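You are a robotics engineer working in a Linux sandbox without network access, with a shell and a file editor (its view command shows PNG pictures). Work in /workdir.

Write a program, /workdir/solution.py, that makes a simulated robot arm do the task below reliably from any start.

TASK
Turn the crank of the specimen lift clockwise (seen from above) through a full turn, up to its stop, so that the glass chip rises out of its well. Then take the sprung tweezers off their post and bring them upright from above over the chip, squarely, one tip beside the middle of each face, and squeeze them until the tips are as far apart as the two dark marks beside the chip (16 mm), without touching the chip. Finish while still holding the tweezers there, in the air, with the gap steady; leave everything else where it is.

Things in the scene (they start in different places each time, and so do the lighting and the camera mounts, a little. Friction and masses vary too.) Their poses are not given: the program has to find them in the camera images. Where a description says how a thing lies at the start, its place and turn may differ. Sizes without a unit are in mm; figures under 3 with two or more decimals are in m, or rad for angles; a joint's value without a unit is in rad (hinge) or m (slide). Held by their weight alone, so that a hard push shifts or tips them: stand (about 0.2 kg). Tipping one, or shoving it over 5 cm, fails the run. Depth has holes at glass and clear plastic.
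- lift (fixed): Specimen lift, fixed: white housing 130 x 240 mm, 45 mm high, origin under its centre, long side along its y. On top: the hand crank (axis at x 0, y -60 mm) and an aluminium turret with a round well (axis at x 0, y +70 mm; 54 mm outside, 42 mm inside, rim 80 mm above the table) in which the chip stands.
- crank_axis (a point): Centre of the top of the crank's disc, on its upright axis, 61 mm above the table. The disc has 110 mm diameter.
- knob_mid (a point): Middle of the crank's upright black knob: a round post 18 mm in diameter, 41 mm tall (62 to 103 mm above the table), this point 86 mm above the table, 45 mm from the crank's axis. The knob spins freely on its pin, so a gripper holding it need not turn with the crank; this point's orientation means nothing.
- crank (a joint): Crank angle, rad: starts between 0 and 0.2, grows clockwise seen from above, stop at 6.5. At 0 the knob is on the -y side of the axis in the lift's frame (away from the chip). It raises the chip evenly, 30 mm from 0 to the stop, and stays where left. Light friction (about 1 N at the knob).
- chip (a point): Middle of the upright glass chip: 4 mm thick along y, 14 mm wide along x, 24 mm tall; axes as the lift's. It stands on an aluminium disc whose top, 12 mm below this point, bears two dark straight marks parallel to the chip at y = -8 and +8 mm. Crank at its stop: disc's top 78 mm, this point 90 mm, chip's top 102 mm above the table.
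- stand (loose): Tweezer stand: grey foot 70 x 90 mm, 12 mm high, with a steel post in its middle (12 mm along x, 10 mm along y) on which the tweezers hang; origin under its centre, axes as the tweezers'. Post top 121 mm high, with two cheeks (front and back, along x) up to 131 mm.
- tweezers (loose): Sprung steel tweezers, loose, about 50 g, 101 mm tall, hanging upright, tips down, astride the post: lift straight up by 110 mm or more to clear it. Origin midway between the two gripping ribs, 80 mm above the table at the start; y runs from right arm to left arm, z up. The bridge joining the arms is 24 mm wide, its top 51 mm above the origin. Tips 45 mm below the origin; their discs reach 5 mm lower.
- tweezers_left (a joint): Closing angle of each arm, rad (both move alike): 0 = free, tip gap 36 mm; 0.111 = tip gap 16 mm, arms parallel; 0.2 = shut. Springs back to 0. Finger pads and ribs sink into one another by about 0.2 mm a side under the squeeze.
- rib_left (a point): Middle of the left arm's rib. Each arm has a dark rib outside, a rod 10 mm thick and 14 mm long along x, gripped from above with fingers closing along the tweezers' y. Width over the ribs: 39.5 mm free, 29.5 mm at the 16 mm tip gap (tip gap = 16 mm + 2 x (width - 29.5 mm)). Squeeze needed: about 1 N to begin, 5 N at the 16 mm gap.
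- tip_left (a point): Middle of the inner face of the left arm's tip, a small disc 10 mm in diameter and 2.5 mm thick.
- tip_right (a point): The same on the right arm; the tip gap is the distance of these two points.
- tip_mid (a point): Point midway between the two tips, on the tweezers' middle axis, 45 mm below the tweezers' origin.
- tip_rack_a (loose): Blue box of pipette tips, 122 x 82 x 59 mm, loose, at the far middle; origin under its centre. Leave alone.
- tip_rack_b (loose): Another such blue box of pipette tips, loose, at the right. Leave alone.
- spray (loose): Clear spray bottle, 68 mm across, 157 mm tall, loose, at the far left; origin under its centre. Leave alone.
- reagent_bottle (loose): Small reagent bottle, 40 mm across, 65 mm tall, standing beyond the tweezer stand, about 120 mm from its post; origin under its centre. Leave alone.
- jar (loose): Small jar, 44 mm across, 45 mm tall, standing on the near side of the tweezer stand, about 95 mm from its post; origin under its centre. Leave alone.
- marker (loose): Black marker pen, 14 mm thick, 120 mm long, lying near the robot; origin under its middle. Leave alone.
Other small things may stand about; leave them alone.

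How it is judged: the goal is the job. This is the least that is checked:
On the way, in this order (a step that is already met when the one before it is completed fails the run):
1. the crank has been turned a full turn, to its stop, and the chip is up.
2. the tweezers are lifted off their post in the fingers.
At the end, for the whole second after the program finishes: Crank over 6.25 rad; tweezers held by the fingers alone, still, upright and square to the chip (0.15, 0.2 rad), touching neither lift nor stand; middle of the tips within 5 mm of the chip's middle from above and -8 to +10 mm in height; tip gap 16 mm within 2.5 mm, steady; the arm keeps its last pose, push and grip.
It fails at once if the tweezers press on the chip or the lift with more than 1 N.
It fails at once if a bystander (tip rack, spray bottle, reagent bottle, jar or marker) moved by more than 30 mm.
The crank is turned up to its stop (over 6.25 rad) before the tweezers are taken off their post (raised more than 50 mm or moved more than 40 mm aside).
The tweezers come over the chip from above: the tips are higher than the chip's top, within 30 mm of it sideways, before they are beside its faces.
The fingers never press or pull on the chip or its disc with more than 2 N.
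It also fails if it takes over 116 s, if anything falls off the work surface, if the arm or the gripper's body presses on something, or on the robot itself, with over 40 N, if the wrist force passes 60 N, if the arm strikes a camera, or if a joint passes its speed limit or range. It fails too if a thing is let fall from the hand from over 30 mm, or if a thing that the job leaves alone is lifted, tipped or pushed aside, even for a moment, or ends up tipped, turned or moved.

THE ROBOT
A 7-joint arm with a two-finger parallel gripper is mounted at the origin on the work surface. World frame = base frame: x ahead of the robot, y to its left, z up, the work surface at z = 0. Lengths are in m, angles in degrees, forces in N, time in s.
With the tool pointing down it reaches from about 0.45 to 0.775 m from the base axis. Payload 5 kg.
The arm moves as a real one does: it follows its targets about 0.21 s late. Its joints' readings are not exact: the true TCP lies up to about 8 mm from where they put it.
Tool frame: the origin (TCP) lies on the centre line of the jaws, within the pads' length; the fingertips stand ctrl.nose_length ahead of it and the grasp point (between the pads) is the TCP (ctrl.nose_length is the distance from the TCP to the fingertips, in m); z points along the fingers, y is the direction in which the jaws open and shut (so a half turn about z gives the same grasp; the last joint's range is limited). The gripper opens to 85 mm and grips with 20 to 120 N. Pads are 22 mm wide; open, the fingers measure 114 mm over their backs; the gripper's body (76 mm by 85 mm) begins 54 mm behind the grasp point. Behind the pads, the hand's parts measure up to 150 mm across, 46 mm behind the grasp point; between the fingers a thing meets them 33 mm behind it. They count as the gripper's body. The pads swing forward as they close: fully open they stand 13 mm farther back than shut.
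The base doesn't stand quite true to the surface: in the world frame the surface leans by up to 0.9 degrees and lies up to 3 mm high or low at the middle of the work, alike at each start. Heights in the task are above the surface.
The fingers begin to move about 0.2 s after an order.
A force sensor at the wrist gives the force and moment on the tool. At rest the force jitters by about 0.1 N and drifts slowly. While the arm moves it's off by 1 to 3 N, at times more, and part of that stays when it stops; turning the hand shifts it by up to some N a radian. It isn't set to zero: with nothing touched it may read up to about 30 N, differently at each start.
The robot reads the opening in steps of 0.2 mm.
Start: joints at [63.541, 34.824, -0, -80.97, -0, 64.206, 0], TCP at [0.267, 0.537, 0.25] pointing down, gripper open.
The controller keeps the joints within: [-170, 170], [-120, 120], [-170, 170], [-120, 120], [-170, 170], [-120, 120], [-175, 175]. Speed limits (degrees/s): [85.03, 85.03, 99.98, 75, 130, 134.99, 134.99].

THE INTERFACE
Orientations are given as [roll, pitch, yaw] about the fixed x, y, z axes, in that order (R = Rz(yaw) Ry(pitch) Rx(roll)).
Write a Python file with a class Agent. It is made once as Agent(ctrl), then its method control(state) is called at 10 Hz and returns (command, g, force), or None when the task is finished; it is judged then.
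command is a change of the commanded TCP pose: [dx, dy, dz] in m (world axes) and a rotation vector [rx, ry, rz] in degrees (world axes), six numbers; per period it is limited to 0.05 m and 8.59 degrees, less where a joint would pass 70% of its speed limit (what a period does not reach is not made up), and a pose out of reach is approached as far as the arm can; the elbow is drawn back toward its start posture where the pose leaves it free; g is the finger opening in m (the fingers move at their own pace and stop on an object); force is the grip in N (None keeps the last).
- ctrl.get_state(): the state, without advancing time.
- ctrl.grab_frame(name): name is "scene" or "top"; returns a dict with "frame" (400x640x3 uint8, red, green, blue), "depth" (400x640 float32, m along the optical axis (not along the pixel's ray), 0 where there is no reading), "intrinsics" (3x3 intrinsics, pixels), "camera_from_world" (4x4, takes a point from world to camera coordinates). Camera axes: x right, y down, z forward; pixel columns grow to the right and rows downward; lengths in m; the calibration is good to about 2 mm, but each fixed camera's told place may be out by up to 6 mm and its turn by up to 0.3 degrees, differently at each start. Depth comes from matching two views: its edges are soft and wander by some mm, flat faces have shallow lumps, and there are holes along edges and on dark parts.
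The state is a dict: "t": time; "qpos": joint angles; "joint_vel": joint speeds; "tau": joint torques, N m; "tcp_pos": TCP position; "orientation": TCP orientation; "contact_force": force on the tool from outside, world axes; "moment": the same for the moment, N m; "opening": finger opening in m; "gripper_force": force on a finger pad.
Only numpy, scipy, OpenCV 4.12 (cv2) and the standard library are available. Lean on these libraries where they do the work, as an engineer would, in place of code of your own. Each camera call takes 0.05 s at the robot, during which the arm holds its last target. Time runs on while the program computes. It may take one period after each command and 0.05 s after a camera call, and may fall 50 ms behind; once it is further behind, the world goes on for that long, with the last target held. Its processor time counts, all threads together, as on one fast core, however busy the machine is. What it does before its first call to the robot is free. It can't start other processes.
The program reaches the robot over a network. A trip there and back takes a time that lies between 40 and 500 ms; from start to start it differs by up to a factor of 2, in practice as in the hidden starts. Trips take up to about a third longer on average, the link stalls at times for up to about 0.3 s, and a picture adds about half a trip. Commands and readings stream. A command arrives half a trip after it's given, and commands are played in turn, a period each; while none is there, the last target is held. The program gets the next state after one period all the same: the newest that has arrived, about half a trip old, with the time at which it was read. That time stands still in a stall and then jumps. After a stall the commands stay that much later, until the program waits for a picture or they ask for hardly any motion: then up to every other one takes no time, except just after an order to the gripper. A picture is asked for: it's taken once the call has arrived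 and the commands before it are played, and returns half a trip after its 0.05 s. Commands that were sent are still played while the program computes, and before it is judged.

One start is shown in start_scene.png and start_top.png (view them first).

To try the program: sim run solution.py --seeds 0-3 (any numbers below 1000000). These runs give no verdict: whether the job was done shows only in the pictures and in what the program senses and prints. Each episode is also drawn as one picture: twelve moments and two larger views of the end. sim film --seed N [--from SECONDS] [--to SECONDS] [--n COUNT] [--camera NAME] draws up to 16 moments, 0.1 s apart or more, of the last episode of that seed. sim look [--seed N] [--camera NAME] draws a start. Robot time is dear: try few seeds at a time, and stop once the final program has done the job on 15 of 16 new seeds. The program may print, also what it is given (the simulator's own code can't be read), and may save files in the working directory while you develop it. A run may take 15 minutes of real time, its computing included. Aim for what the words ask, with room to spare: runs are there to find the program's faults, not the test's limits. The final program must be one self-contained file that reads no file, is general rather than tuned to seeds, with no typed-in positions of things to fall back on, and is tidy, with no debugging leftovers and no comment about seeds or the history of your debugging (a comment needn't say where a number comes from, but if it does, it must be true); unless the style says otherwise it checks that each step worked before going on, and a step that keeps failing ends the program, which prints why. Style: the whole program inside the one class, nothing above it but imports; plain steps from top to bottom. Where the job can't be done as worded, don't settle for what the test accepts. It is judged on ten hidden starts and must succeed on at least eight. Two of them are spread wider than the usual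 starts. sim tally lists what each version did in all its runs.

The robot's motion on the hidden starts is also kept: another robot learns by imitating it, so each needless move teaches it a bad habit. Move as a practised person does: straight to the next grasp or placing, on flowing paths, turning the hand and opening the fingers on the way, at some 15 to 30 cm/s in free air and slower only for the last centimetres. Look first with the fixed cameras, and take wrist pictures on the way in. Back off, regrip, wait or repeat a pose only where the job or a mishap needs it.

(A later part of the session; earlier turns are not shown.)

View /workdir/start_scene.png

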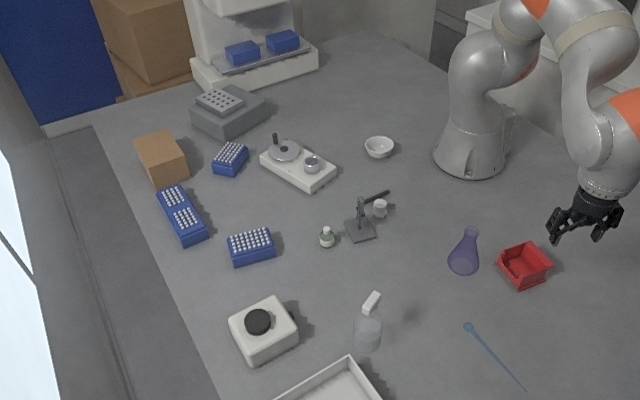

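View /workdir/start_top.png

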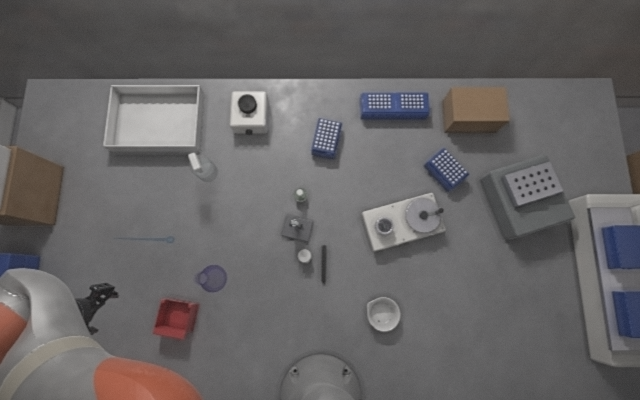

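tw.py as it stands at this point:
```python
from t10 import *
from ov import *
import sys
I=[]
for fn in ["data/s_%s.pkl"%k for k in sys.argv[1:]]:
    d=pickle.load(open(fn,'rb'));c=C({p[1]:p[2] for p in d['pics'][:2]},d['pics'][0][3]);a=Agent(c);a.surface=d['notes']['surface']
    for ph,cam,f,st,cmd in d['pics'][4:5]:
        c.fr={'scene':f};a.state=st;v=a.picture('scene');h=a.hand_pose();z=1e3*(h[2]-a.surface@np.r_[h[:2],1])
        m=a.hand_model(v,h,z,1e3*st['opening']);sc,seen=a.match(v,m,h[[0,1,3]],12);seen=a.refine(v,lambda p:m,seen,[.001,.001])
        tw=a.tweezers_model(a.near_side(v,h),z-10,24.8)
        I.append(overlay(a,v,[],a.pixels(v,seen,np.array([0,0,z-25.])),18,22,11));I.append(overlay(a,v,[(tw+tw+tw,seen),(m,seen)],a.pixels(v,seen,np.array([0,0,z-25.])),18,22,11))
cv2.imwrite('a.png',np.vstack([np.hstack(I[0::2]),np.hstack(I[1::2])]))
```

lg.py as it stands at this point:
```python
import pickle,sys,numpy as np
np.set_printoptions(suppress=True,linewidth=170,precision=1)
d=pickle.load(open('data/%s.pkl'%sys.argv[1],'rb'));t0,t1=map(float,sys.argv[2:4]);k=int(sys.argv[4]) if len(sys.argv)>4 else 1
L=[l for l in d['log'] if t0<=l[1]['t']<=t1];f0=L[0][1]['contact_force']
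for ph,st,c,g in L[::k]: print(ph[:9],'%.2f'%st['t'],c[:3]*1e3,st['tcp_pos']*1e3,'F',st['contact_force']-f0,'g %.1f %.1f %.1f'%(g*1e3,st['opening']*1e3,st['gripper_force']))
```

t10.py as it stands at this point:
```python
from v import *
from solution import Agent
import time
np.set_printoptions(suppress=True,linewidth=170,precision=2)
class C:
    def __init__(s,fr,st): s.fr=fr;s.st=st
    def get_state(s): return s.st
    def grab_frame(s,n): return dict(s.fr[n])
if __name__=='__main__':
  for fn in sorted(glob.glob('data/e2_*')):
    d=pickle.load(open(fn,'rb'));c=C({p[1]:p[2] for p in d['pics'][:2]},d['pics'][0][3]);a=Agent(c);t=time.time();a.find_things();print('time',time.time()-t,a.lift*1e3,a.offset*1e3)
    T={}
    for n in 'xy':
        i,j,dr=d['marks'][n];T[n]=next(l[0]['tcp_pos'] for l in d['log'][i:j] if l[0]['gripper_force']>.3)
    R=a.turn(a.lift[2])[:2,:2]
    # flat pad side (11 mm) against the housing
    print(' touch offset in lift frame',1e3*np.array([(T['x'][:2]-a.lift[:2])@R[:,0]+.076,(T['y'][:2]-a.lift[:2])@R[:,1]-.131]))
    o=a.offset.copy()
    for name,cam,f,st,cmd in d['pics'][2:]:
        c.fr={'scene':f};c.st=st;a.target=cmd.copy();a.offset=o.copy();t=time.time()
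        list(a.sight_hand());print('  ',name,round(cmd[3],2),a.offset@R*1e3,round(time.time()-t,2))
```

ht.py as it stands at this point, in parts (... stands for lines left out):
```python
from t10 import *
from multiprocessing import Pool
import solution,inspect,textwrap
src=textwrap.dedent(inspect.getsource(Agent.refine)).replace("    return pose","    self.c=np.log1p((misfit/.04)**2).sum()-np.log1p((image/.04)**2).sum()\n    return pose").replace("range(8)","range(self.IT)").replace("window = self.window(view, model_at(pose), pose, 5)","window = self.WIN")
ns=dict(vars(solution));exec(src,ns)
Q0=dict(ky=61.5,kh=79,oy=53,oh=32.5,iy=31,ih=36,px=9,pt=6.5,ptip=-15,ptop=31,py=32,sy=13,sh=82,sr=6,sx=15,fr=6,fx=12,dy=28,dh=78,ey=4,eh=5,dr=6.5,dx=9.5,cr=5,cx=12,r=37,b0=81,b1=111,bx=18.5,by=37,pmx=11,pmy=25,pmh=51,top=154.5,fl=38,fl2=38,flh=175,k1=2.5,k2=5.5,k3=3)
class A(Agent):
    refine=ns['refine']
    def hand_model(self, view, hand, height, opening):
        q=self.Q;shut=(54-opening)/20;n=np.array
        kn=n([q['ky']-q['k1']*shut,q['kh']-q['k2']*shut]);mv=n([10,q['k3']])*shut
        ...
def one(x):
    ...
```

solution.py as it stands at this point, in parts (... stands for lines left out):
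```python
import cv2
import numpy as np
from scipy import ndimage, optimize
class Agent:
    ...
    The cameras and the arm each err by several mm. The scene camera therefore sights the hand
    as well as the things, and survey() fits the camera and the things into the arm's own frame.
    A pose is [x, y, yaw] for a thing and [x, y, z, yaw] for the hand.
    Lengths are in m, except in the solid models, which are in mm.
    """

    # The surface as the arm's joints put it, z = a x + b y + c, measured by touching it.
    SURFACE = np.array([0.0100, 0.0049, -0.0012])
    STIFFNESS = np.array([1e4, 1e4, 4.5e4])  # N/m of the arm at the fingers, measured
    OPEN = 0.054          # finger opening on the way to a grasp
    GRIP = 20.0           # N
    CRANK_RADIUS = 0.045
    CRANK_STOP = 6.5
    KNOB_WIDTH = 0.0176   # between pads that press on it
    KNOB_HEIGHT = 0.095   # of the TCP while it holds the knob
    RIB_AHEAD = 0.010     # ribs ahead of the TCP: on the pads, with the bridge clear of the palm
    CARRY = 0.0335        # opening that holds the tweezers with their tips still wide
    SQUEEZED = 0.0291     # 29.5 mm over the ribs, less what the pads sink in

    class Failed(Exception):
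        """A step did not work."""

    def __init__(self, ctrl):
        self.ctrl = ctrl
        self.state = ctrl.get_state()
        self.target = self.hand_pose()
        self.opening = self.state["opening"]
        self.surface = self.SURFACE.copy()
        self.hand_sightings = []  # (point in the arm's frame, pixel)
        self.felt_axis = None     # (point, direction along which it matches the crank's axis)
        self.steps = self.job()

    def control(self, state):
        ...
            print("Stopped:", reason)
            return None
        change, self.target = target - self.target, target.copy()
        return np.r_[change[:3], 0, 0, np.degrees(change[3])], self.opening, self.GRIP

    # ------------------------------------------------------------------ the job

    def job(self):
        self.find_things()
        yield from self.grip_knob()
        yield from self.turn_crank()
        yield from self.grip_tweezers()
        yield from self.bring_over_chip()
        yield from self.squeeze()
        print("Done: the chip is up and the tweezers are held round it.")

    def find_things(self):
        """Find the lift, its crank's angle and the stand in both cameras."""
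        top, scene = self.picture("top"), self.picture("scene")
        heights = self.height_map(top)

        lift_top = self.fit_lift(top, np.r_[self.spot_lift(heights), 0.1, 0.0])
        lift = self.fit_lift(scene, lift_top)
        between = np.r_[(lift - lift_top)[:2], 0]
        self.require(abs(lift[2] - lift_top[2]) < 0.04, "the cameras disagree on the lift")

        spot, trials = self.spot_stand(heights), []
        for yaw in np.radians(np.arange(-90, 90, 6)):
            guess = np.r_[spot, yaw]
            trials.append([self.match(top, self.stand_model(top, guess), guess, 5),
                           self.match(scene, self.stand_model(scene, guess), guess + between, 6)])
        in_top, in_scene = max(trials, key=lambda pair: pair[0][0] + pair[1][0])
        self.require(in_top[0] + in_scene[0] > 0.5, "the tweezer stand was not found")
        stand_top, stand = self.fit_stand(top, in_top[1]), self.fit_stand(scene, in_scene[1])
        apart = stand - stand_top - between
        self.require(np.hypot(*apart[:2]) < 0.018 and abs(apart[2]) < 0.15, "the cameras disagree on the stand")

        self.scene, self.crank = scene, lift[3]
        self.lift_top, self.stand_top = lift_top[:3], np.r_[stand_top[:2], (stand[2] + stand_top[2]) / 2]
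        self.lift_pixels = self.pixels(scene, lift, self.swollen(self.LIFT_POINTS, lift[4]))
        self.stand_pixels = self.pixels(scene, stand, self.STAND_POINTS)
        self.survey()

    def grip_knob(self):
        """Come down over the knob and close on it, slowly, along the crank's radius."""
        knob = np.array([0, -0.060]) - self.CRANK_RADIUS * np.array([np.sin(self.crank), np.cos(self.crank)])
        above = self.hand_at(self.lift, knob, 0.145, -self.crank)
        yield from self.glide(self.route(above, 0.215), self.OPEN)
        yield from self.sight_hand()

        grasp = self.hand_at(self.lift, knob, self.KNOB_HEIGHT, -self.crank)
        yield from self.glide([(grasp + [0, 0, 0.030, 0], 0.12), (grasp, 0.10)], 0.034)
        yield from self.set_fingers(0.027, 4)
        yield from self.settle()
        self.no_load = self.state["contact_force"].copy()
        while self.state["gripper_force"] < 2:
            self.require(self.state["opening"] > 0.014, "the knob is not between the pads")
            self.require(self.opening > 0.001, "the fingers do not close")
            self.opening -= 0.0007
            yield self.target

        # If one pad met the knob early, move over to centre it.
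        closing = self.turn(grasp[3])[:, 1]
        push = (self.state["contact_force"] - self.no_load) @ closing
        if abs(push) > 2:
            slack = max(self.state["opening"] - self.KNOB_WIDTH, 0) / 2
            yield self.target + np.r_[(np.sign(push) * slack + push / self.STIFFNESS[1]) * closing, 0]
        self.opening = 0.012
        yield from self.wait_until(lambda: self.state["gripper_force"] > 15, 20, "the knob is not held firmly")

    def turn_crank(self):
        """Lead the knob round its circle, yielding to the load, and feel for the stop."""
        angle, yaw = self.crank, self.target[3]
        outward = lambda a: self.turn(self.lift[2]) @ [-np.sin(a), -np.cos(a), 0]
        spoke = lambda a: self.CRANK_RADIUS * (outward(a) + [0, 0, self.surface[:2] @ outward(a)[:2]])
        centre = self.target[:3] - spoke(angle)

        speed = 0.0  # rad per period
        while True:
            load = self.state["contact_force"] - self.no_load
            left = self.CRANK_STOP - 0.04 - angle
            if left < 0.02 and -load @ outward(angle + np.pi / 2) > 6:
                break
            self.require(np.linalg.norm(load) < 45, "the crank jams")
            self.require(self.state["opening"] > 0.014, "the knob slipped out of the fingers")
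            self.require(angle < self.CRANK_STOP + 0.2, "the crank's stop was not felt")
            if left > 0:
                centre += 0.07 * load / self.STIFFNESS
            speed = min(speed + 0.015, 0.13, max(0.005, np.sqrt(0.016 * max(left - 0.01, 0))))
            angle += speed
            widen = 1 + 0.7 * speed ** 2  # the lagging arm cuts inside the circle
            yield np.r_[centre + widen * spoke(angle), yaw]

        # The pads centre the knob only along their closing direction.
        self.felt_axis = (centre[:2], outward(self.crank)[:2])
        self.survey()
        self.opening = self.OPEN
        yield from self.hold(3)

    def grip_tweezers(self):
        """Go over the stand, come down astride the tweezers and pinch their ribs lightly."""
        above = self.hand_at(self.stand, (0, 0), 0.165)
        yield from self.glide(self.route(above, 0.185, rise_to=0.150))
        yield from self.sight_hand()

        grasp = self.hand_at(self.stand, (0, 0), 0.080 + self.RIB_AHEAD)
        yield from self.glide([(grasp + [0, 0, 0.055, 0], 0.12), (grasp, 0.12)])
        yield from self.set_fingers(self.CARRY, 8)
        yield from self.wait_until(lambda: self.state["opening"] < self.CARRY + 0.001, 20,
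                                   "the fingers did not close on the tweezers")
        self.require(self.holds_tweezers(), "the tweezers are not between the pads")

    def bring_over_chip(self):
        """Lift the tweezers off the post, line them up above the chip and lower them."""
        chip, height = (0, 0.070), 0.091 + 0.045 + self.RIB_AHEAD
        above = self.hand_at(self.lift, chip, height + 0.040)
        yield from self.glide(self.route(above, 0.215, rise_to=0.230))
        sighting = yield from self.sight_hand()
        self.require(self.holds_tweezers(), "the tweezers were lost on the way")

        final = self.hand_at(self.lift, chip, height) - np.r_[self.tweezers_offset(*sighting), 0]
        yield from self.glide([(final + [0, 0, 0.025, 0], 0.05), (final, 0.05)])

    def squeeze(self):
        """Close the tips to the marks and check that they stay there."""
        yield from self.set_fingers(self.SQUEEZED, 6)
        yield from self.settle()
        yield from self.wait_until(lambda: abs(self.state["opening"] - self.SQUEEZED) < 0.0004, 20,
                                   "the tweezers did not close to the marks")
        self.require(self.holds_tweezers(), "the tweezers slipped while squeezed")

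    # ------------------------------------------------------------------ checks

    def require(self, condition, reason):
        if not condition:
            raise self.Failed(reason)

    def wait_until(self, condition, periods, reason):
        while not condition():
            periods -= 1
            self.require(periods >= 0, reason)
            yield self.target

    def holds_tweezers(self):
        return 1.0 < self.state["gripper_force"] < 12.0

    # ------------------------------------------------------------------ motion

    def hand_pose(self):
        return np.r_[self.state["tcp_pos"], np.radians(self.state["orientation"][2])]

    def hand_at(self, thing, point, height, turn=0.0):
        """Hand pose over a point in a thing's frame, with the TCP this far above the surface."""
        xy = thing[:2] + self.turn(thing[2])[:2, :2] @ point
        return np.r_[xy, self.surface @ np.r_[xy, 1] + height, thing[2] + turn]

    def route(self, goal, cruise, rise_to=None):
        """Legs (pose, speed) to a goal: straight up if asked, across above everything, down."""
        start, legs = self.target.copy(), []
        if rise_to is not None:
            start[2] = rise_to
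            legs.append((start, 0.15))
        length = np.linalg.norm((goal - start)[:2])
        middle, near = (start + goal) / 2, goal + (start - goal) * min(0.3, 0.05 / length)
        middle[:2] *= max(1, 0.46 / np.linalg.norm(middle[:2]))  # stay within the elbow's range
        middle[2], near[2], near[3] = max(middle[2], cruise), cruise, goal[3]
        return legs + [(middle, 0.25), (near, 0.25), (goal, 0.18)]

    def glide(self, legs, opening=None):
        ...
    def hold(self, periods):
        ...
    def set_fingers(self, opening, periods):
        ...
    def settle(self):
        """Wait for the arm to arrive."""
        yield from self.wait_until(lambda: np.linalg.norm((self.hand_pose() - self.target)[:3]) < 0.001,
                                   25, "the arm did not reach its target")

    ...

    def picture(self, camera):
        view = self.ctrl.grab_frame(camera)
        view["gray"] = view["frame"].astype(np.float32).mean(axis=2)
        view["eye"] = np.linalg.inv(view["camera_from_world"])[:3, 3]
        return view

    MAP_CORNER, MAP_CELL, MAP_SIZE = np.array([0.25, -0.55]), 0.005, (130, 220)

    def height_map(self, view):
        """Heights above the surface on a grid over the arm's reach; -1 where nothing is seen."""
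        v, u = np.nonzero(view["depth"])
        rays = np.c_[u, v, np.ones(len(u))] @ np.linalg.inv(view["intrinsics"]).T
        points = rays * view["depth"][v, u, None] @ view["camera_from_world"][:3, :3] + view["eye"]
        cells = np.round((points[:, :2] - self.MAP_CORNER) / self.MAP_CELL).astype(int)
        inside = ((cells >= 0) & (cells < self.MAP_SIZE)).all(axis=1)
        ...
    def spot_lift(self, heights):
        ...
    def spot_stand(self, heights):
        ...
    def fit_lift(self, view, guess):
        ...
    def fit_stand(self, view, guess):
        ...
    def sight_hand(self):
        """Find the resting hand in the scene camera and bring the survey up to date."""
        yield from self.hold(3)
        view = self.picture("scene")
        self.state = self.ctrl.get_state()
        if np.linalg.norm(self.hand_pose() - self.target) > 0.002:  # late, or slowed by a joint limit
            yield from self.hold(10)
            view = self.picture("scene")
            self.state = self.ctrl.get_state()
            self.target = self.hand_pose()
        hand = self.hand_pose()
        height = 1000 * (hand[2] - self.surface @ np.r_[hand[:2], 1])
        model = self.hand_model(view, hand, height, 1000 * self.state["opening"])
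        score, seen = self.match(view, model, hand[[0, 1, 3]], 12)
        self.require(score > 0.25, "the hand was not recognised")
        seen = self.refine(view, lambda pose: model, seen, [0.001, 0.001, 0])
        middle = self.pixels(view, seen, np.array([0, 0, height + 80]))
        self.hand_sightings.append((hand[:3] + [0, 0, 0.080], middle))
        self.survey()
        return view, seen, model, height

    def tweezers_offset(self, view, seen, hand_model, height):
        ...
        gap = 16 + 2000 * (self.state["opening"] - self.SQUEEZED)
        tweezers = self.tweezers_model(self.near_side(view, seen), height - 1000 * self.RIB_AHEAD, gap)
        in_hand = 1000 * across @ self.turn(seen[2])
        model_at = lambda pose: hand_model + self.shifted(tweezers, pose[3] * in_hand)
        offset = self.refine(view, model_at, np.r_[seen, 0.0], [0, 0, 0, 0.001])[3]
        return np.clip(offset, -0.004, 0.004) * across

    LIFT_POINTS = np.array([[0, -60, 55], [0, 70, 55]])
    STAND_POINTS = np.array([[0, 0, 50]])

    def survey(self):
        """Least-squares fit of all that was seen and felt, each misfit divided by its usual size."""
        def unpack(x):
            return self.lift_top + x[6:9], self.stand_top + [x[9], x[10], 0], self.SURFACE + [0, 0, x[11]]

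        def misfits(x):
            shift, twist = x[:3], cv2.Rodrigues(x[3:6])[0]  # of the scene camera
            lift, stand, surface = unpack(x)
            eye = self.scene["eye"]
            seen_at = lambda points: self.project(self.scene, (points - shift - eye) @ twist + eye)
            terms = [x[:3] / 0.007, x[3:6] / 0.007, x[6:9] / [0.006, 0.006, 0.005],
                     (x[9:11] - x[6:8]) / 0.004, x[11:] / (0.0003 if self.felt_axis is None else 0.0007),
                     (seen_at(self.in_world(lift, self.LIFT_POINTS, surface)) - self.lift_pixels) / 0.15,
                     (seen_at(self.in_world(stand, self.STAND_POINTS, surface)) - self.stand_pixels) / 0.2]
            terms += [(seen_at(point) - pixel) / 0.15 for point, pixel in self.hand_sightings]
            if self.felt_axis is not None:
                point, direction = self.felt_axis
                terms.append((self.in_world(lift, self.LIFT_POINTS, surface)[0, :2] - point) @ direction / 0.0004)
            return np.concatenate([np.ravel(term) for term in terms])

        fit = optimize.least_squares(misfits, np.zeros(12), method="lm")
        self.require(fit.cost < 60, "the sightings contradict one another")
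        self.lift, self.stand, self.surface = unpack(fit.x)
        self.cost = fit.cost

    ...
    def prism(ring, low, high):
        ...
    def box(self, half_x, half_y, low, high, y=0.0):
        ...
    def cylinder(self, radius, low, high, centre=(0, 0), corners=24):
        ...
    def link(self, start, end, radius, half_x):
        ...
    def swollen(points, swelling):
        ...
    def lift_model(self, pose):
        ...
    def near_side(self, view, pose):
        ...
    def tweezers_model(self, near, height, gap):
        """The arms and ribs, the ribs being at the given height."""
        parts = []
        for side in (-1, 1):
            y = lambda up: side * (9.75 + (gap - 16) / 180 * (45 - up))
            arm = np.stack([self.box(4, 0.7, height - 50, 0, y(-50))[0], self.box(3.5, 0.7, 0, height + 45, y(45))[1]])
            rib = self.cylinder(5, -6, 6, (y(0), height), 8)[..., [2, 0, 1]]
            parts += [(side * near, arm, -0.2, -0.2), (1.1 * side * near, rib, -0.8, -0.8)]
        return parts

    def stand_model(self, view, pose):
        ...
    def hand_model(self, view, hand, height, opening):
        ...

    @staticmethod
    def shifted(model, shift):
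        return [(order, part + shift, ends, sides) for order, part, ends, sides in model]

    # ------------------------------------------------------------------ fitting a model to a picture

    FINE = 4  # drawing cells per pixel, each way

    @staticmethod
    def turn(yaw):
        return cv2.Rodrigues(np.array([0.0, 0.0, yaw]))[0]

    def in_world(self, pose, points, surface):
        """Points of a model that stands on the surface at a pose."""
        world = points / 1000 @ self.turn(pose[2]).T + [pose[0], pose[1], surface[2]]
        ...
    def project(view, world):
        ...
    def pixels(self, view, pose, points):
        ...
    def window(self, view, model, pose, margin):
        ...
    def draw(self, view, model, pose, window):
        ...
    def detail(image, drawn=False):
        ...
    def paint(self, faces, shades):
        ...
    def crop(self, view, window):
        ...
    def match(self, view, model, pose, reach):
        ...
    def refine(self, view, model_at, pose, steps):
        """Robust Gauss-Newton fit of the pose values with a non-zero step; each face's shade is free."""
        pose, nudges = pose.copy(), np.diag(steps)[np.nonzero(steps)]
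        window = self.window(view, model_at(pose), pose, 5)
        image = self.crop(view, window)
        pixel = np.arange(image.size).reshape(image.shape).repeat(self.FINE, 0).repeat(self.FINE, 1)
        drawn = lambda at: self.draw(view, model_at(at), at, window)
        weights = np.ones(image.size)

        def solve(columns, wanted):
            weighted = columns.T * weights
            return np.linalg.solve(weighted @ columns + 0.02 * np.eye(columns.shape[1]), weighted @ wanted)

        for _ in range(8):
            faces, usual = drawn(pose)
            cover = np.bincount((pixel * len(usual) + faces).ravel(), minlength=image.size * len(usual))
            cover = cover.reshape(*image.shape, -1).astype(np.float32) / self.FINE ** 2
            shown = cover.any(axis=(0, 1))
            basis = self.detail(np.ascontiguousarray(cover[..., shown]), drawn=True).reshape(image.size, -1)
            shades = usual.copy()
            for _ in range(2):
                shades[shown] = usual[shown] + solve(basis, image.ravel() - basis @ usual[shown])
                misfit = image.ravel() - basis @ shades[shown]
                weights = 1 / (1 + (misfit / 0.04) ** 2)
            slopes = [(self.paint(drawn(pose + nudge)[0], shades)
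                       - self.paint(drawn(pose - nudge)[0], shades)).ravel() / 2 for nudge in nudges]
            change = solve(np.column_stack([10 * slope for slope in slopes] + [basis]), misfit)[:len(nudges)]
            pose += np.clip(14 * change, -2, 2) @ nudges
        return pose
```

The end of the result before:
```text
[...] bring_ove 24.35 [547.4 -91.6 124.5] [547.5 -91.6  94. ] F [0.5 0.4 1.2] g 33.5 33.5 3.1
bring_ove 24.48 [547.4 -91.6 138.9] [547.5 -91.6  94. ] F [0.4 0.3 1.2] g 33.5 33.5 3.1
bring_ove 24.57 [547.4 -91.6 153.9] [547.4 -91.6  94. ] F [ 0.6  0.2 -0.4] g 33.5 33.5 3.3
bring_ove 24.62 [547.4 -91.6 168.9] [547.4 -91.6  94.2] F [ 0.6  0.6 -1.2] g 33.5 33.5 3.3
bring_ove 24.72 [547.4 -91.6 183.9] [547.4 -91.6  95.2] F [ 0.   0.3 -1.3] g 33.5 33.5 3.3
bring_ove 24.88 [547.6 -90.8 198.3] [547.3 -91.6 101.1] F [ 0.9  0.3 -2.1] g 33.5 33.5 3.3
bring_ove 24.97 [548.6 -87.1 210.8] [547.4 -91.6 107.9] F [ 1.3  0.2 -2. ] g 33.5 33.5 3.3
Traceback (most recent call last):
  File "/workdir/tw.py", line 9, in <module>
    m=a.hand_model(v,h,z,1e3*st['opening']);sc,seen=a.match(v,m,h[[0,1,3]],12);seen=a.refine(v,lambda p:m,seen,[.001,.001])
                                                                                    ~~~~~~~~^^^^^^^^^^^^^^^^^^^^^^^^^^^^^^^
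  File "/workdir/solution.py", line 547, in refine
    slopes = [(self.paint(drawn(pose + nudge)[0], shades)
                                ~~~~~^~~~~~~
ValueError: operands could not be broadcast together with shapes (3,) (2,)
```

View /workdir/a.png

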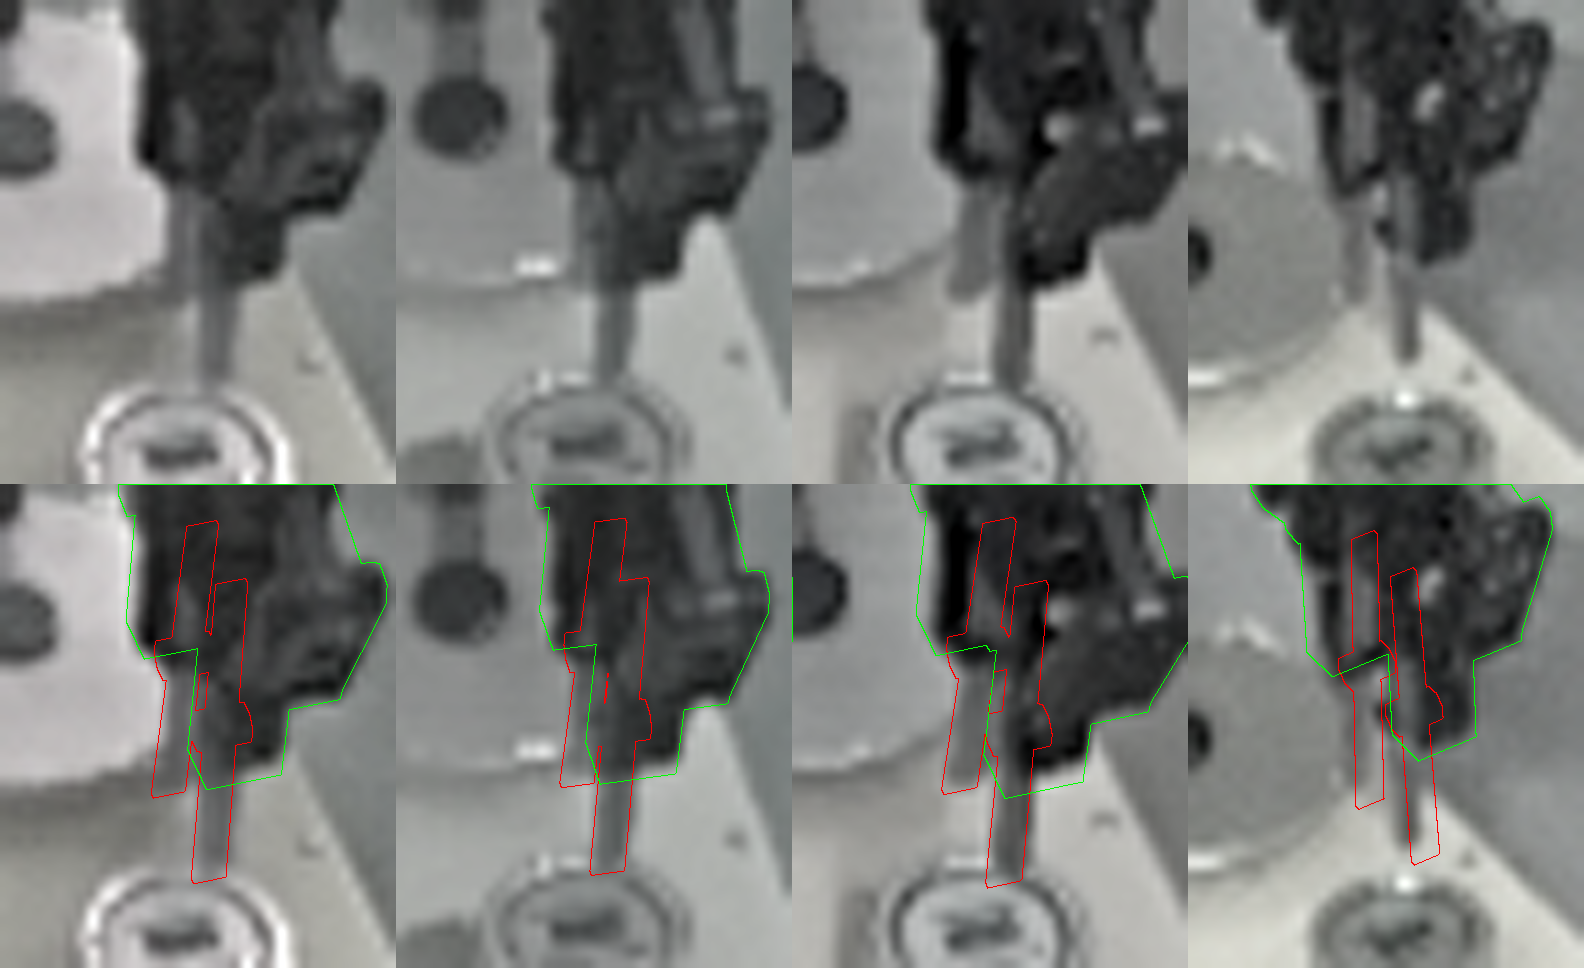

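```bash
cd /workdir; sed -i 's/\[.001,.001\]/[.001,.001,0]/' tw.py; python3 tw.py 319_115 303_-67 256_92 263_-118; python3 - <<'E'
import pickle,numpy as np
np.set_printoptions(suppress=True,precision=3,linewidth=160)
d=pickle.load(open('data/s_319_115.pkl','rb'));L=[l for l in d['log'] if l[1]['t']>55.5]
for l in L[::2]: print(l[0],'%.1f'%l[1]['t'],l[1]['tcp_pos']*1e3,l[1]['contact_force']-L[0][1]['contact_force'],l[1]['moment']-L[0][1]['moment'])
E
sim film --seed 6 --from 57 --to 60 --n 2
```

View /workdir/a.png

```text
probex 55.5 [655.095 366.71  160.698] [0. 0. 0.] [0. 0. 0.]
probex 55.7 [657.393 368.407 145.5  ] [0.061 0.974 0.023] [ 0.003  0.015 -0.017]
probex 55.9 [657.919 368.797 127.025] [ 0.402  0.274 -0.047] [ 0.005  0.022 -0.018]
probex 56.1 [657.959 368.834 114.207] [ 0.663 -0.579  0.108] [ 0.001  0.023 -0.006]
probex 56.3 [657.945 368.829 105.508] [ 0.805 -1.059  0.048] [ 0.006  0.017 -0.014]
probex 56.5 [658.074 368.781 102.139] [ 1.384 -1.37   2.83 ] [-0.15  -0.134 -0.045]
probex 56.7 [658.123 368.735 100.601] [ 1.697 -1.947  1.894] [-0.225 -0.207 -0.039]
probex 56.9 [658.137 368.738 100.433] [ 1.648 -1.96   2.072] [-0.242 -0.211 -0.04 ]
probex 57.0 [658.125 368.747 100.407] [ 1.479 -1.773  1.511] [-0.183 -0.185 -0.038]
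probey 57.3 [658.118 368.754 100.383] [ 1.58  -1.735  1.655] [-0.201 -0.198 -0.046]
probey 57.5 [658.121 368.754 100.387] [ 1.605 -1.778  1.538] [-0.189 -0.189 -0.035]
probey 57.7 [658.117 368.756 100.382] [ 1.439 -1.812  1.61 ] [-0.199 -0.183 -0.053]
probey 57.9 [658.121 368.733 100.383] [ 1.634 -1.632  1.606] [-0.18  -0.2   -0.036]
probey 58.0 [658.122 368.693 100.386] [ 1.576 -1.714  1.534] [-0.177 -0.227 -0.042]
probey 58.3 [658.119 368.588 100.391] [ 1.804 -1.22   1.477] [-0.135 -0.241 -0.051]
probey 58.5 [658.094 368.498 100.374] [ 1.713 -0.99   1.04 ] [-0.073 -0.24  -0.054]
probey 58.7 [658.047 368.472 100.358] [ 1.491 -1.265  0.752] [-0.077 -0.211 -0.053]
probey 58.9 [658.118 369.398 100.339] [ 0.874 -1.671  0.663] [-0.181 -0.101 -0.034]
picture: /workdir/pics/part_0_6.png
```

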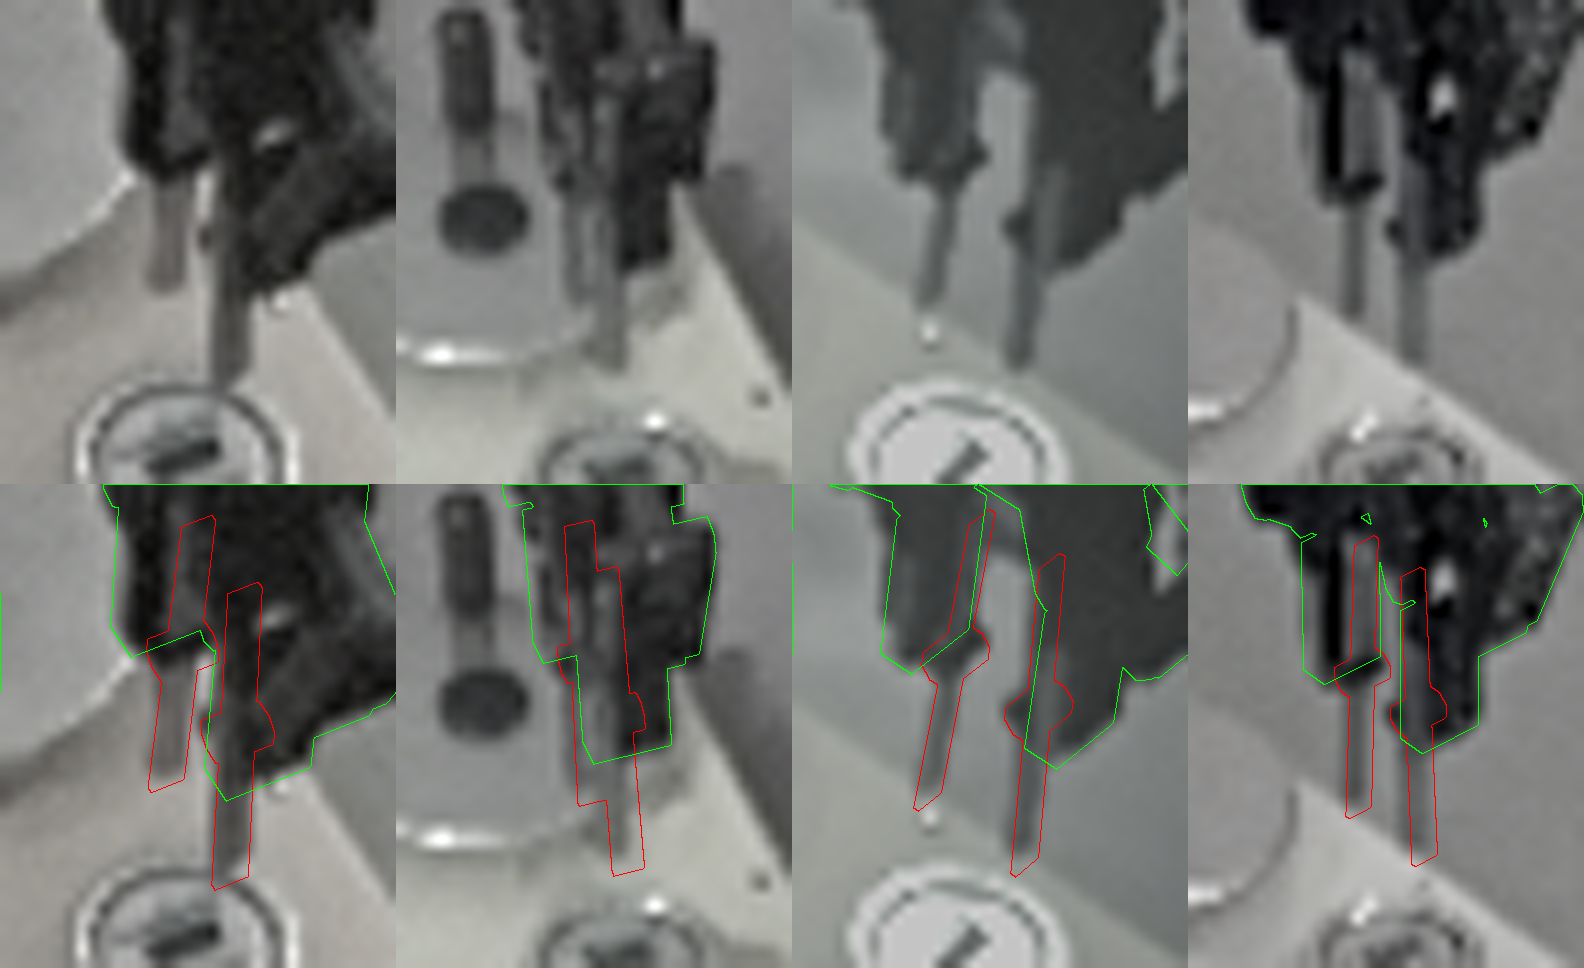

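```bash
cd /workdir; python3 lg.py s_256_92 7.6 11; cat > tt.py <<'E'
from t10 import *
from multiprocessing import Pool
import solution,inspect,textwrap
src=textwrap.dedent(inspect.getsource(Agent.refine)).replace("    return pose","    self.c=np.log1p((misfit/.04)**2).sum()-np.log1p((image/.04)**2).sum()\n    return pose")
ns=dict(vars(solution));exec(src,ns)
def run(g):
    try:
        while 1: next(g)
    except StopIteration as e: return e.value
class A(Agent):
    refine=ns['refine'];Q=dict(w0=4,w1=3.5,t=.7,low=50,rr=5,rx=6,y=9.75)
    def tweezers_model(self, near, height, gap):
        parts=[];q=self.Q
        for side in (-1, 1):
            y = lambda up: side * (q['y'] + (gap - 16) / 180 * (45 - up))
            arm = np.stack([self.box(q['w0'], q['t'], height - q['low'], 0, y(-50))[0], self.box(q['w1'], q['t'], 0, height + 45, y(45))[1]])
            rib = self.cylinder(q['rr'], -q['rx'], q['rx'], (y(0), height), 8)[..., [2, 0, 1]]
            parts += [(side * near, arm, -0.2, -0.2), (1.1 * side * near, rib, -0.8, -0.8)]
        return parts
obs=[]
for fn in sorted(glob.glob('data/s_*')):
    if fn[7:-4] in('250_69','256_129'): continue
    d=pickle.load(open(fn,'rb'));c=C({p[1]:p[2] for p in d['pics'][:2]},d['pics'][0][3]);a=A(c);a.find_things()
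    for ph,cam,f,st,cmd in d['pics'][2:5]:
        c.fr={'scene':f};c.st=a.state=st;a.target=cmd.copy();s=run(a.sight_hand());a.felt_axis=d['notes']['felt']
    R=a.turn(a.lift[2]);T=[]
    for n,dr,val in(('x',R[:,0],-.070),('y',-R[:,1],-.1305)):
        L=[l for l in d['log'] if l[0]=='probe'+n];M=[l[1]['moment']@np.cross([0,0,1],dr) for l in L]
        k=next((k for k in range(9,len(M)) if M[k]-np.median(M[max(k-14,0):k-4])>.028),None)
        T.append(np.nan if k is None or k<16 else (val-(L[k-2][1]['tcp_pos'][:2]-a.lift[:2])@dr[:2])*(1 if n=='x' else -1)*1e3)
    obs.append((fn,a,s,np.array(T)))
def one(x):
    k,Q=x;fn,a,s,T=obs[k];a.Q=Q;o=a.tweezers_offset(*s);return (o@a.turn(a.lift[2]))[:2]*1e3,a.c
Q=dict(A.Q)
with Pool(4) as pool:
    ev=lambda Q:pool.map(one,[(k,Q) for k in range(len(obs))])
    def show():
        for o,r in zip(obs,ev(Q)): print(o[0],'true offset',o[3],'est',r[0],'left',o[3]-r[0])
    show();cur=np.mean([r[1] for r in ev(Q)])
    for st in(1,.5):
        for k in Q:
            for sg in(1,-1):
                while True:
                    Z=dict(Q);Z[k]+=sg*st
                    if Z[k]<.2:break
                    c=np.mean([r[1] for r in ev(Z)])
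                    if c<cur-.2: Q,cur=Z,c
                    else: break
        print(cur,Q)
    show()
E
OMP_NUM_THREADS=1 python3 tt.py
```

```text
grip_knob 7.69 [532.8  81.7  99.5] [532.8  81.7  99.6] F [0. 0. 0.] g 25.6 30.6 0.0
grip_knob 7.79 [532.8  81.7  99.5] [532.8  81.7  99.6] F [ 0.   0.2 -0. ] g 24.9 28.7 0.0
grip_knob 7.89 [532.8  81.7  99.5] [532.8  81.7  99.5] F [-0.   0.1  0. ] g 24.2 27.0 0.0
grip_knob 8.00 [532.8  81.7  99.5] [532.8  81.7  99.5] F [-0.1  0.1  0.1] g 23.5 27.0 0.0
grip_knob 8.10 [532.8  81.7  99.5] [532.8  81.7  99.5] F [-0.1  0.1  0.1] g 22.8 27.0 0.0
grip_knob 8.20 [532.8  81.7  99.5] [532.8  81.7  99.5] F [0.  0.  0.2] g 22.1 26.2 0.0
grip_knob 8.28 [532.8  81.7  99.5] [532.8  81.7  99.5] F [-0.   0.1  0. ] g 21.4 25.5 0.0
grip_knob 8.35 [532.8  81.7  99.5] [532.8  81.7  99.5] F [-0.   0.1  0. ] g 20.7 25.0 0.0
grip_knob 8.48 [532.8  81.7  99.5] [532.8  81.7  99.5] F [-0.   0.1  0.1] g 20.0 24.3 0.0
grip_knob 8.58 [532.8  81.7  99.5] [532.8  81.7  99.5] F [0.  0.1 0. ] g 19.3 23.6 0.0
grip_knob 8.70 [532.8  81.7  99.5] [532.8  81.7  99.5] F [-0.   0.1  0. ] g 18.6 22.8 0.0
grip_knob 8.76 [532.8  81.7  99.5] [532.8  81.8  99.5] F [-0.3  1.7  0.4] g 17.9 22.1 0.6
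grip_knob 8.90 [532.8  81.7  99.5] [532.8  82.   99.5] F [-0.6  3.9  0.9] g 17.2 21.4 1.7
grip_knob 8.97 [532.5  83.9  99.5] [532.8  82.2  99.6] F [-0.8  6.1  1.6] g 17.2 20.7 3.0
grip_knob 9.10 [532.5  83.9  99.5] [532.8  82.4  99.6] F [-1.2  8.5  2.2] g 12.0 20.2 4.3
grip_knob 9.15 [532.5  83.9  99.5] [532.8  82.5  99.6] F [-1.7 11.5  2.9] g 12.0 19.4 5.7
grip_knob 9.30 [532.5  83.9  99.5] [532.7  82.7  99.6] F [-2.2 13.8  3.3] g 12.0 18.7 6.8
grip_knob 9.34 [532.5  83.9  99.5] [532.7  82.8  99.6] F [-2.8 18.   4.4] g 12.0 18.2 8.9
grip_knob 9.50 [532.5  83.9  99.5] [532.7  83.5  99.7] F [-2.5 10.   5.2] g 12.0 17.5 14.5
grip_knob 9.58 [532.5  83.9  99.5] [532.6  83.7  99.7] F [-1.7  5.1  5.5] g 12.0 17.5 14.4
turn_cran 9.70 [531.9  83.8  99.5] [532.6  83.7  99.7] F [-1.4  1.   6.4] g 12.0 17.3 22.2
turn_cran 9.76 [530.5  83.6  99.5] [532.7  83.8  99.7] F [-1.2  0.4  6.5] g 12.0 17.3 22.2
turn_cran 9.84 [528.5  83.4  99.5] [532.6  83.8  99.7] F [-1.  -0.2  6.6] g 12.0 17.3 22.1
turn_cran 9.97 [525.8  83.4  99.5] [532.6  83.8  99.7] F [-1.1 -0.6  6.5] g 12.0 17.3 22.1
turn_cran 10.10 [522.4  83.5  99.5] [532.6  83.8  99.7] F [-0.8 -0.7  6.5] g 12.0 17.3 22.1
turn_cran 10.19 [518.3  83.9  99.4] [532.5  83.8  99.7] F [ 1.4 -0.5  4.9] g 12.0 17.3 22.0
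turn_cran 10.29 [513.7  84.9  99.4] [531.9  83.7  99.7] F [ 1.6 -0.7  5.3] g 12.0 17.3 22.0
turn_cran 10.38 [508.6  86.7  99.4] [530.8  83.5  99.7] F [ 1.8 -1.5  4.4] g 12.0 17.3 21.9
turn_cran 10.48 [503.3  89.3  99.3] [528.9  83.3  99.7] F [ 1.7 -2.7  3. ] g 12.0 17.3 21.9
turn_cran 10.60 [498.4  92.6  99.3] [526.   83.2  99.6] F [ 2.2 -3.7  3.8] g 12.0 17.3 21.9
turn_cran 10.69 [494.   96.5  99.3] [523.   83.3  99.6] F [ 1.3 -4.3  4. ] g 12.0 17.3 21.9
turn_cran 10.80 [490.1 100.9  99.3] [518.7  83.7  99.6] F [ 0.7 -6.8  4.1] g 12.0 17.3 22.0
turn_cran 10.90 [486.9 105.8  99.3] [514.2  84.7  99.5] F [-0.7 -9.3  4.7] g 12.0 17.3 22.1
turn_cran 11.00 [484.3 111.1  99.3] [509.2  86.3  99.5] F [ -2.2 -10.1   6.8] g 12.0 17.3 22.2
data/s_252_76.pkl true offset [nan nan] est [-0.97  0.43] left [nan nan]
data/s_256_92.pkl true offset [-0.98 -1.58] est [ 0.11 -0.17] left [-1.09 -1.41]
data/s_263_-118.pkl true offset [ 2.31 -1.78] est [ 1.2  -1.01] left [ 1.11 -0.77]
data/s_264_63.pkl true offset [nan nan] est [-0.59  0.21] left [nan nan]
data/s_271_100.pkl true offset [1.12 0.34] est [-0.87  0.42] left [ 1.99 -0.08]
data/s_292_-106.pkl true offset [ 2.74 -2.57] est [ 2.25 -1.32] left [ 0.49 -1.25]
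data/s_303_-67.pkl true offset [ 2.71 -2.83] est [ 1.97 -0.54] left [ 0.74 -2.28]
data/s_319_115.pkl true offset [-2.09   nan] est [ 0.41 -0.26] left [-2.5  nan]
-1645.8379 {'w0': 4, 'w1': 4.5, 't': 0.7, 'low': 46, 'rr': 5, 'rx': 5, 'y': 9.75}
-1649.5804 {'w0': 3.5, 'w1': 4.5, 't': 0.7, 'low': 46, 'rr': 5.5, 'rx': 5, 'y': 9.75}
data/s_252_76.pkl true offset [nan nan] est [-1.17  0.52] left [nan nan]
data/s_256_92.pkl true offset [-0.98 -1.58] est [-0.11  0.16] left [-0.87 -1.74]
data/s_263_-118.pkl true offset [ 2.31 -1.78] est [ 1.16 -0.98] left [ 1.15 -0.8 ]
data/s_264_63.pkl true offset [nan nan] est [-0.74  0.26] left [nan nan]
data/s_271_100.pkl true offset [1.12 0.34] est [-0.93  0.45] left [ 2.05 -0.11]
data/s_292_-106.pkl true offset [ 2.74 -2.57] est [ 2.1  -1.23] left [ 0.64 -1.34]
data/s_303_-67.pkl true offset [ 2.71 -2.83] est [ 1.88 -0.52] left [ 0.83 -2.31]
data/s_319_115.pkl true offset [-2.09   nan] est [ 0.35 -0.22] left [-2.44   nan]
```

```bash
cd /workdir; python3 - <<'E'
s=open('solution.py').read()
def sub(a,b,new):
    global s
    i=s.index(a);j=s.index(b,i);s=s[:i]+new+s[j:]
def rep(a,b):
    global s
    assert a in s,a
    s=s.replace(a,b)
rep('''    MAP_CORNER, MAP_CELL, MAP_SIZE = np.array([0.25, -0.55]), 0.005, (130, 220)

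''','')
rep('''    LIFT_POINTS = np.array([[0, -60, 55], [0, 70, 55]])
    STAND_POINTS = np.array([[0, 0, 50]])

''','')
rep('''    FINE = 4  # drawing cells per pixel, each way

''','')
rep('''
    class Failed''','''
    MAP_CORNER, MAP_CELL, MAP_SIZE = np.array([0.25, -0.55]), 0.005, (130, 220)  # the height map
    LIFT_POINTS = np.array([[0, -60, 55], [0, 70, 55]])  # on the crank's and the chip's axes, mm
    STAND_POINTS = np.array([[0, 0, 50]])                # on the post's axis, mm
    FINE = 4              # drawing cells per pixel, each way

    class Failed''')
rep("        self.hand_sightings = []  #","        self.surface_doubt = 0.0003\n        self.hand_sightings = []  #")
sub("    def job","    def find_things",'''    def job(self):
        yield from self.attempt(self.find_things)

        yield from self.glide(self.route(self.over_knob(0.145), 0.215), self.OPEN)
        yield from self.attempt(self.grip_knob, back_off=True)
        yield from self.turn_crank()

        yield from self.glide(self.route(self.over_stand(0.165), 0.185, rise_to=0.150))
        yield from self.attempt(self.grip_tweezers, back_off=True)

        yield from self.glide(self.route(self.over_chip(0.131), 0.215, rise_to=0.240))
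        yield from self.attempt(self.lower_tweezers)
        yield from self.squeeze()
        print("Done: the chip is up and the tweezers are held round it.")

''')
rep('''        self.survey()

    def grip_knob''','''        self.survey()
        yield self.target

    def grip_knob''')
sub("        knob = np.array([0, -0.060]) - self.CRANK","        yield from self.glide([(grasp + [0, 0, 0.030",'''        yield from self.sight_hand()
        grasp = self.over_knob(self.KNOB_HEIGHT)
''')
rep('''        self.felt_axis = (centre[:2], outward(self.crank)[:2])
''','''        self.felt_axis = (centre[:2], outward(self.crank)[:2])
        # A large miss means that the surface is not at the height assumed.
        miss = (self.in_world(self.lift, self.LIFT_POINTS[0], self.surface) - centre) @ outward(self.crank)
        self.surface_doubt = 0.0007 if abs(miss) < 0.004 else 0.004
''')
sub("    def grip_tweezers","        yield from self.glide([(grasp + [0, 0, 0.055",'''    def grip_tweezers(self):
        """Come down astride the tweezers and pinch their ribs lightly."""
        yield from self.sight_hand()
        grasp = self.over_stand(0.080 + self.RIB_AHEAD)
''')
sub("    def bring_over_chip","        yield from self.glide([(final",'''    def lower_tweezers(self):
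        """Line the tips up above the chip and lower them beside its faces."""
        self.require(self.holds_tweezers(), "the tweezers were lost on the way")
        sighting = yield from self.sight_hand()
        final = self.over_chip(0.091) - np.r_[self.tweezers_offset(*sighting), 0]
''')
rep('''    def require(self''','''    def attempt(self, step, back_off=False):
        """Run a step up to three times, letting go and rising again in between if asked."""
        start = self.target.copy()
        for tries_left in (2, 1, 0):
            try:
                return (yield from step())
            except self.Failed as reason:
                if not tries_left:
                    raise
                print("Trying again:", reason)
            if back_off:
                yield from self.set_fingers(self.OPEN, 6)
                yield from self.glide([(np.r_[self.target[:2], start[2:]], 0.10)])

    def require(self''')
sub("    def wait_until","    def holds_tw",'''    def wait_until(self, condition, reason):
        """Hold still until the condition is met, for 3 s at most."""
        for _ in range(30):
            if condition():
                return
            yield self.target
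        raise self.Failed(reason)

''')
rep("> 15, 20, \"","> 15, \"");rep("0.001, 20,\n","0.001,\n");rep("0.0004, 20,\n","0.0004,\n");rep("  25, \"the arm did","  \"the arm did")
rep('''    def route(self''','''    def over_knob(self, height):
        """The jaws close along the crank's radius."""
        knob = [0, -0.060] - self.CRANK_RADIUS * np.array([np.sin(self.crank), np.cos(self.crank)])
        return self.hand_at(self.lift, knob, height, -self.crank)

    def over_stand(self, height):
        return self.hand_at(self.stand, (0, 0), height)

    def over_chip(self, tip_height):
        return self.hand_at(self.lift, (0, 0.070), tip_height + 0.045 + self.RIB_AHEAD)

    def route(self''')
rep("self.target) > 0.002:","self.target) > 0.0005:")
rep('''        self.hand_sightings.append((hand[:3] + [0, 0, 0.080], middle))
        self.survey()
''','''        self.survey((hand[:3] + [0, 0, 0.080], middle))
''')
rep("def survey(self):","def survey(self, *new_sightings):")
rep('''        def unpack(x):''','''        sightings = [*self.hand_sightings, *new_sightings]

        def unpack(x):''')
rep("for point, pixel in self.hand_sightings","for point, pixel in sightings")
rep("x[11:] / (0.0003 if self.felt_axis is None else 0.0007)","x[11:] / self.surface_doubt")
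rep("        self.cost = fit.cost\n","        self.hand_sightings = sightings\n")
rep('''            arm = np.stack([self.box(4, 0.7, height - 50, 0, y(-50))[0], self.box(3.5, 0.7, 0, height + 45, y(45))[1]])
''','''            tip, root = self.box(3.7, 0.7, 0, height - 47, y(-47)), self.box(4.5, 0.7, 0, height + 45, y(45))
            arm = np.stack([tip[1], root[1]])
''')
rep('''                terms.append((self.in_world(lift, self.LIFT_POINTS, surface)[0, :2] - point) @ direction / 0.0004)
''','''                axis = self.in_world(lift, self.LIFT_POINTS[0], surface)[:2]
                terms.append((axis - point) @ direction / 0.0004)
''')
open('solution.py','w').write(s)
E
cat > dev_tail.py <<'E'

import pickle
Base=Agent
class Agent(Base):
    def __init__(s,ctrl):
        s.log=[];s.pics=[];s.phase='';s.notes={};s.msg=[];Base.__init__(s,ctrl)
    def picture(s,c):
        v=Base.picture(s,c);s.pics.append((s.phase,c,{k:v[k] for k in('frame','depth','intrinsics','camera_from_world')},s.ctrl.get_state(),s.target.copy()));return v
    def survey(s,*a):
        old=getattr(s,'lift',None);Base.survey(s,*a)
        if old is not None: s.msg.append('%.1f'%(np.linalg.norm((s.lift-old)[:2])*1e3))
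    def tweezers_offset(s,*a):
        s.off=Base.tweezers_offset(s,*a);return s.off
    def turn_crank(s):
        s.phase='turn_crank';yield from Base.turn_crank(s);s.phase='after'
    def save(s):
        s.notes.update(lift=s.lift,stand=s.stand,surface=s.surface,felt=s.felt_axis,crank=s.crank)
        pickle.dump(dict(log=s.log,pics=s.pics,notes=s.notes),open('data/f_%d_%d.pkl'%(s.lift_top[0]*500,s.lift_top[1]*500),'wb'))
    def job(s):
        yield from Base.job(s)
        print('f_%d_%d'%(s.lift_top[0]*500,s.lift_top[1]*500),s.lift.round(2),s.stand.round(2),'moves',s.msg,'rise %.1f'%((s.surface-s.SURFACE)[2]*1e3),'hand',(s.off*1e3).round(1),'t %.1f'%s.state['t'],s.state['opening'],round(s.state['gripper_force'],2))
        s.phase='end';s.picture('scene');s.save()
        yield from s.extra()
    def extra(s):
        return;yield
    def control(s,st):
        r=Base.control(s,st);s.log.append((s.phase,st,s.target.copy(),s.opening))
        if r is None: s.save()
        return r
E
cat > stop.py <<'E'
import pickle,glob,sys,numpy as np
from solution import Agent
for fn in sorted(glob.glob('data/%s_*'%sys.argv[1])):
    d=pickle.load(open(fn,'rb'));L=d['log'];I=[i for i,l in enumerate(L) if l[0]=='turn_crank'];c,u=d['notes']['felt'];R=Agent.turn(d['notes']['lift'][2])[:2,:2]
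    f0=L[I[0]-25][1]['contact_force'];S=[l[1] for l in L[I[-1]-22:I[-1]+7]]
    F=np.array([(s['contact_force']-f0)[:2]@R@[np.cos(.217),-np.sin(.217)] for s in S]);q=(np.array([s['tcp_pos'][:2] for s in S])-c)@R;a=np.arctan2(-q[:,0],-q[:,1])+2*np.pi
    k=np.nonzero(F<F.max()-14)[0];k=k[k<F.argmax()]
    print(fn,'peak %.0f'%F.max(),'angle %.3f'%a[F.argmax()],F[::2].round().astype(int))
E
python3 stop.py s
sed 's/0.0049, -0.0012/0.0049, 0.0043/' solution.py | cat - dev_tail.py probe_tail.py > m1.py; sim run m1.py --seeds 12 | grep -v drawn
```

```text
data/s_250_69.pkl peak 19 angle 6.516 [ 6  4  3  3  2  2  2  2  2  3  6 10 14 18  0]
data/s_252_76.pkl peak 19 angle 6.517 [ 4  4  3  2  2  2  2  2  2  4  8 11 15 19  1]
data/s_256_129.pkl peak 19 angle 6.518 [ 3  2  1  2  1  2  1  1  1  1  6 11 14 19  0]
data/s_256_92.pkl peak 16 angle 6.525 [ 2  2  1  1  1  1  1  1  1  4  6 11 13 14  0]
data/s_263_-118.pkl peak 16 angle 6.515 [ 1  2  1  1  1  1  1  1  1  3  8 10 15  0  0]
data/s_264_63.pkl peak 21 angle 6.520 [ 3  3  2  2  2  2  2  2  2  4  8 13 18 21  1]
data/s_271_100.pkl peak 15 angle 6.515 [ 1  1  0  0  0  1  1  1  1  2  6 10 13 -1 -1]
data/s_292_-106.pkl peak 22 angle 6.525 [ 1  2  2  2  2  2  2  2  1  4  8 12 16 19 22]
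data/s_303_-67.pkl peak 20 angle 6.521 [ 2  1  2  1  1  1  1  1  1  1  7 11 14 18 -2]
data/s_319_115.pkl peak 17 angle 6.516 [ 3  2  2  2  2  2  1  2  1  3  6 10 13 17  0]
seed 12: ran (56.86 s, 1.15 s of it while the program computed)
  peaks (forces smoothed over 0.04 s; joint_speed as a share of its limit): {'wrist_N': 18.99, 'joint_speed': 0.38}
  printed:
    Done: the chip is up and the tweezers are held round it.
    f_313_-73 [ 0.63 -0.16 -0.23] [ 0.5   0.1  -0.17] moves ['7.0', '5.5', '0.4', '0.3'] rise -5.0 hand [ 1.6 -0.7  0. ] t 31.1 0.02916 4.97
      PROBE x tip error 0.1 mm
      PROBE y tip error -4.1 mm
1 run
```

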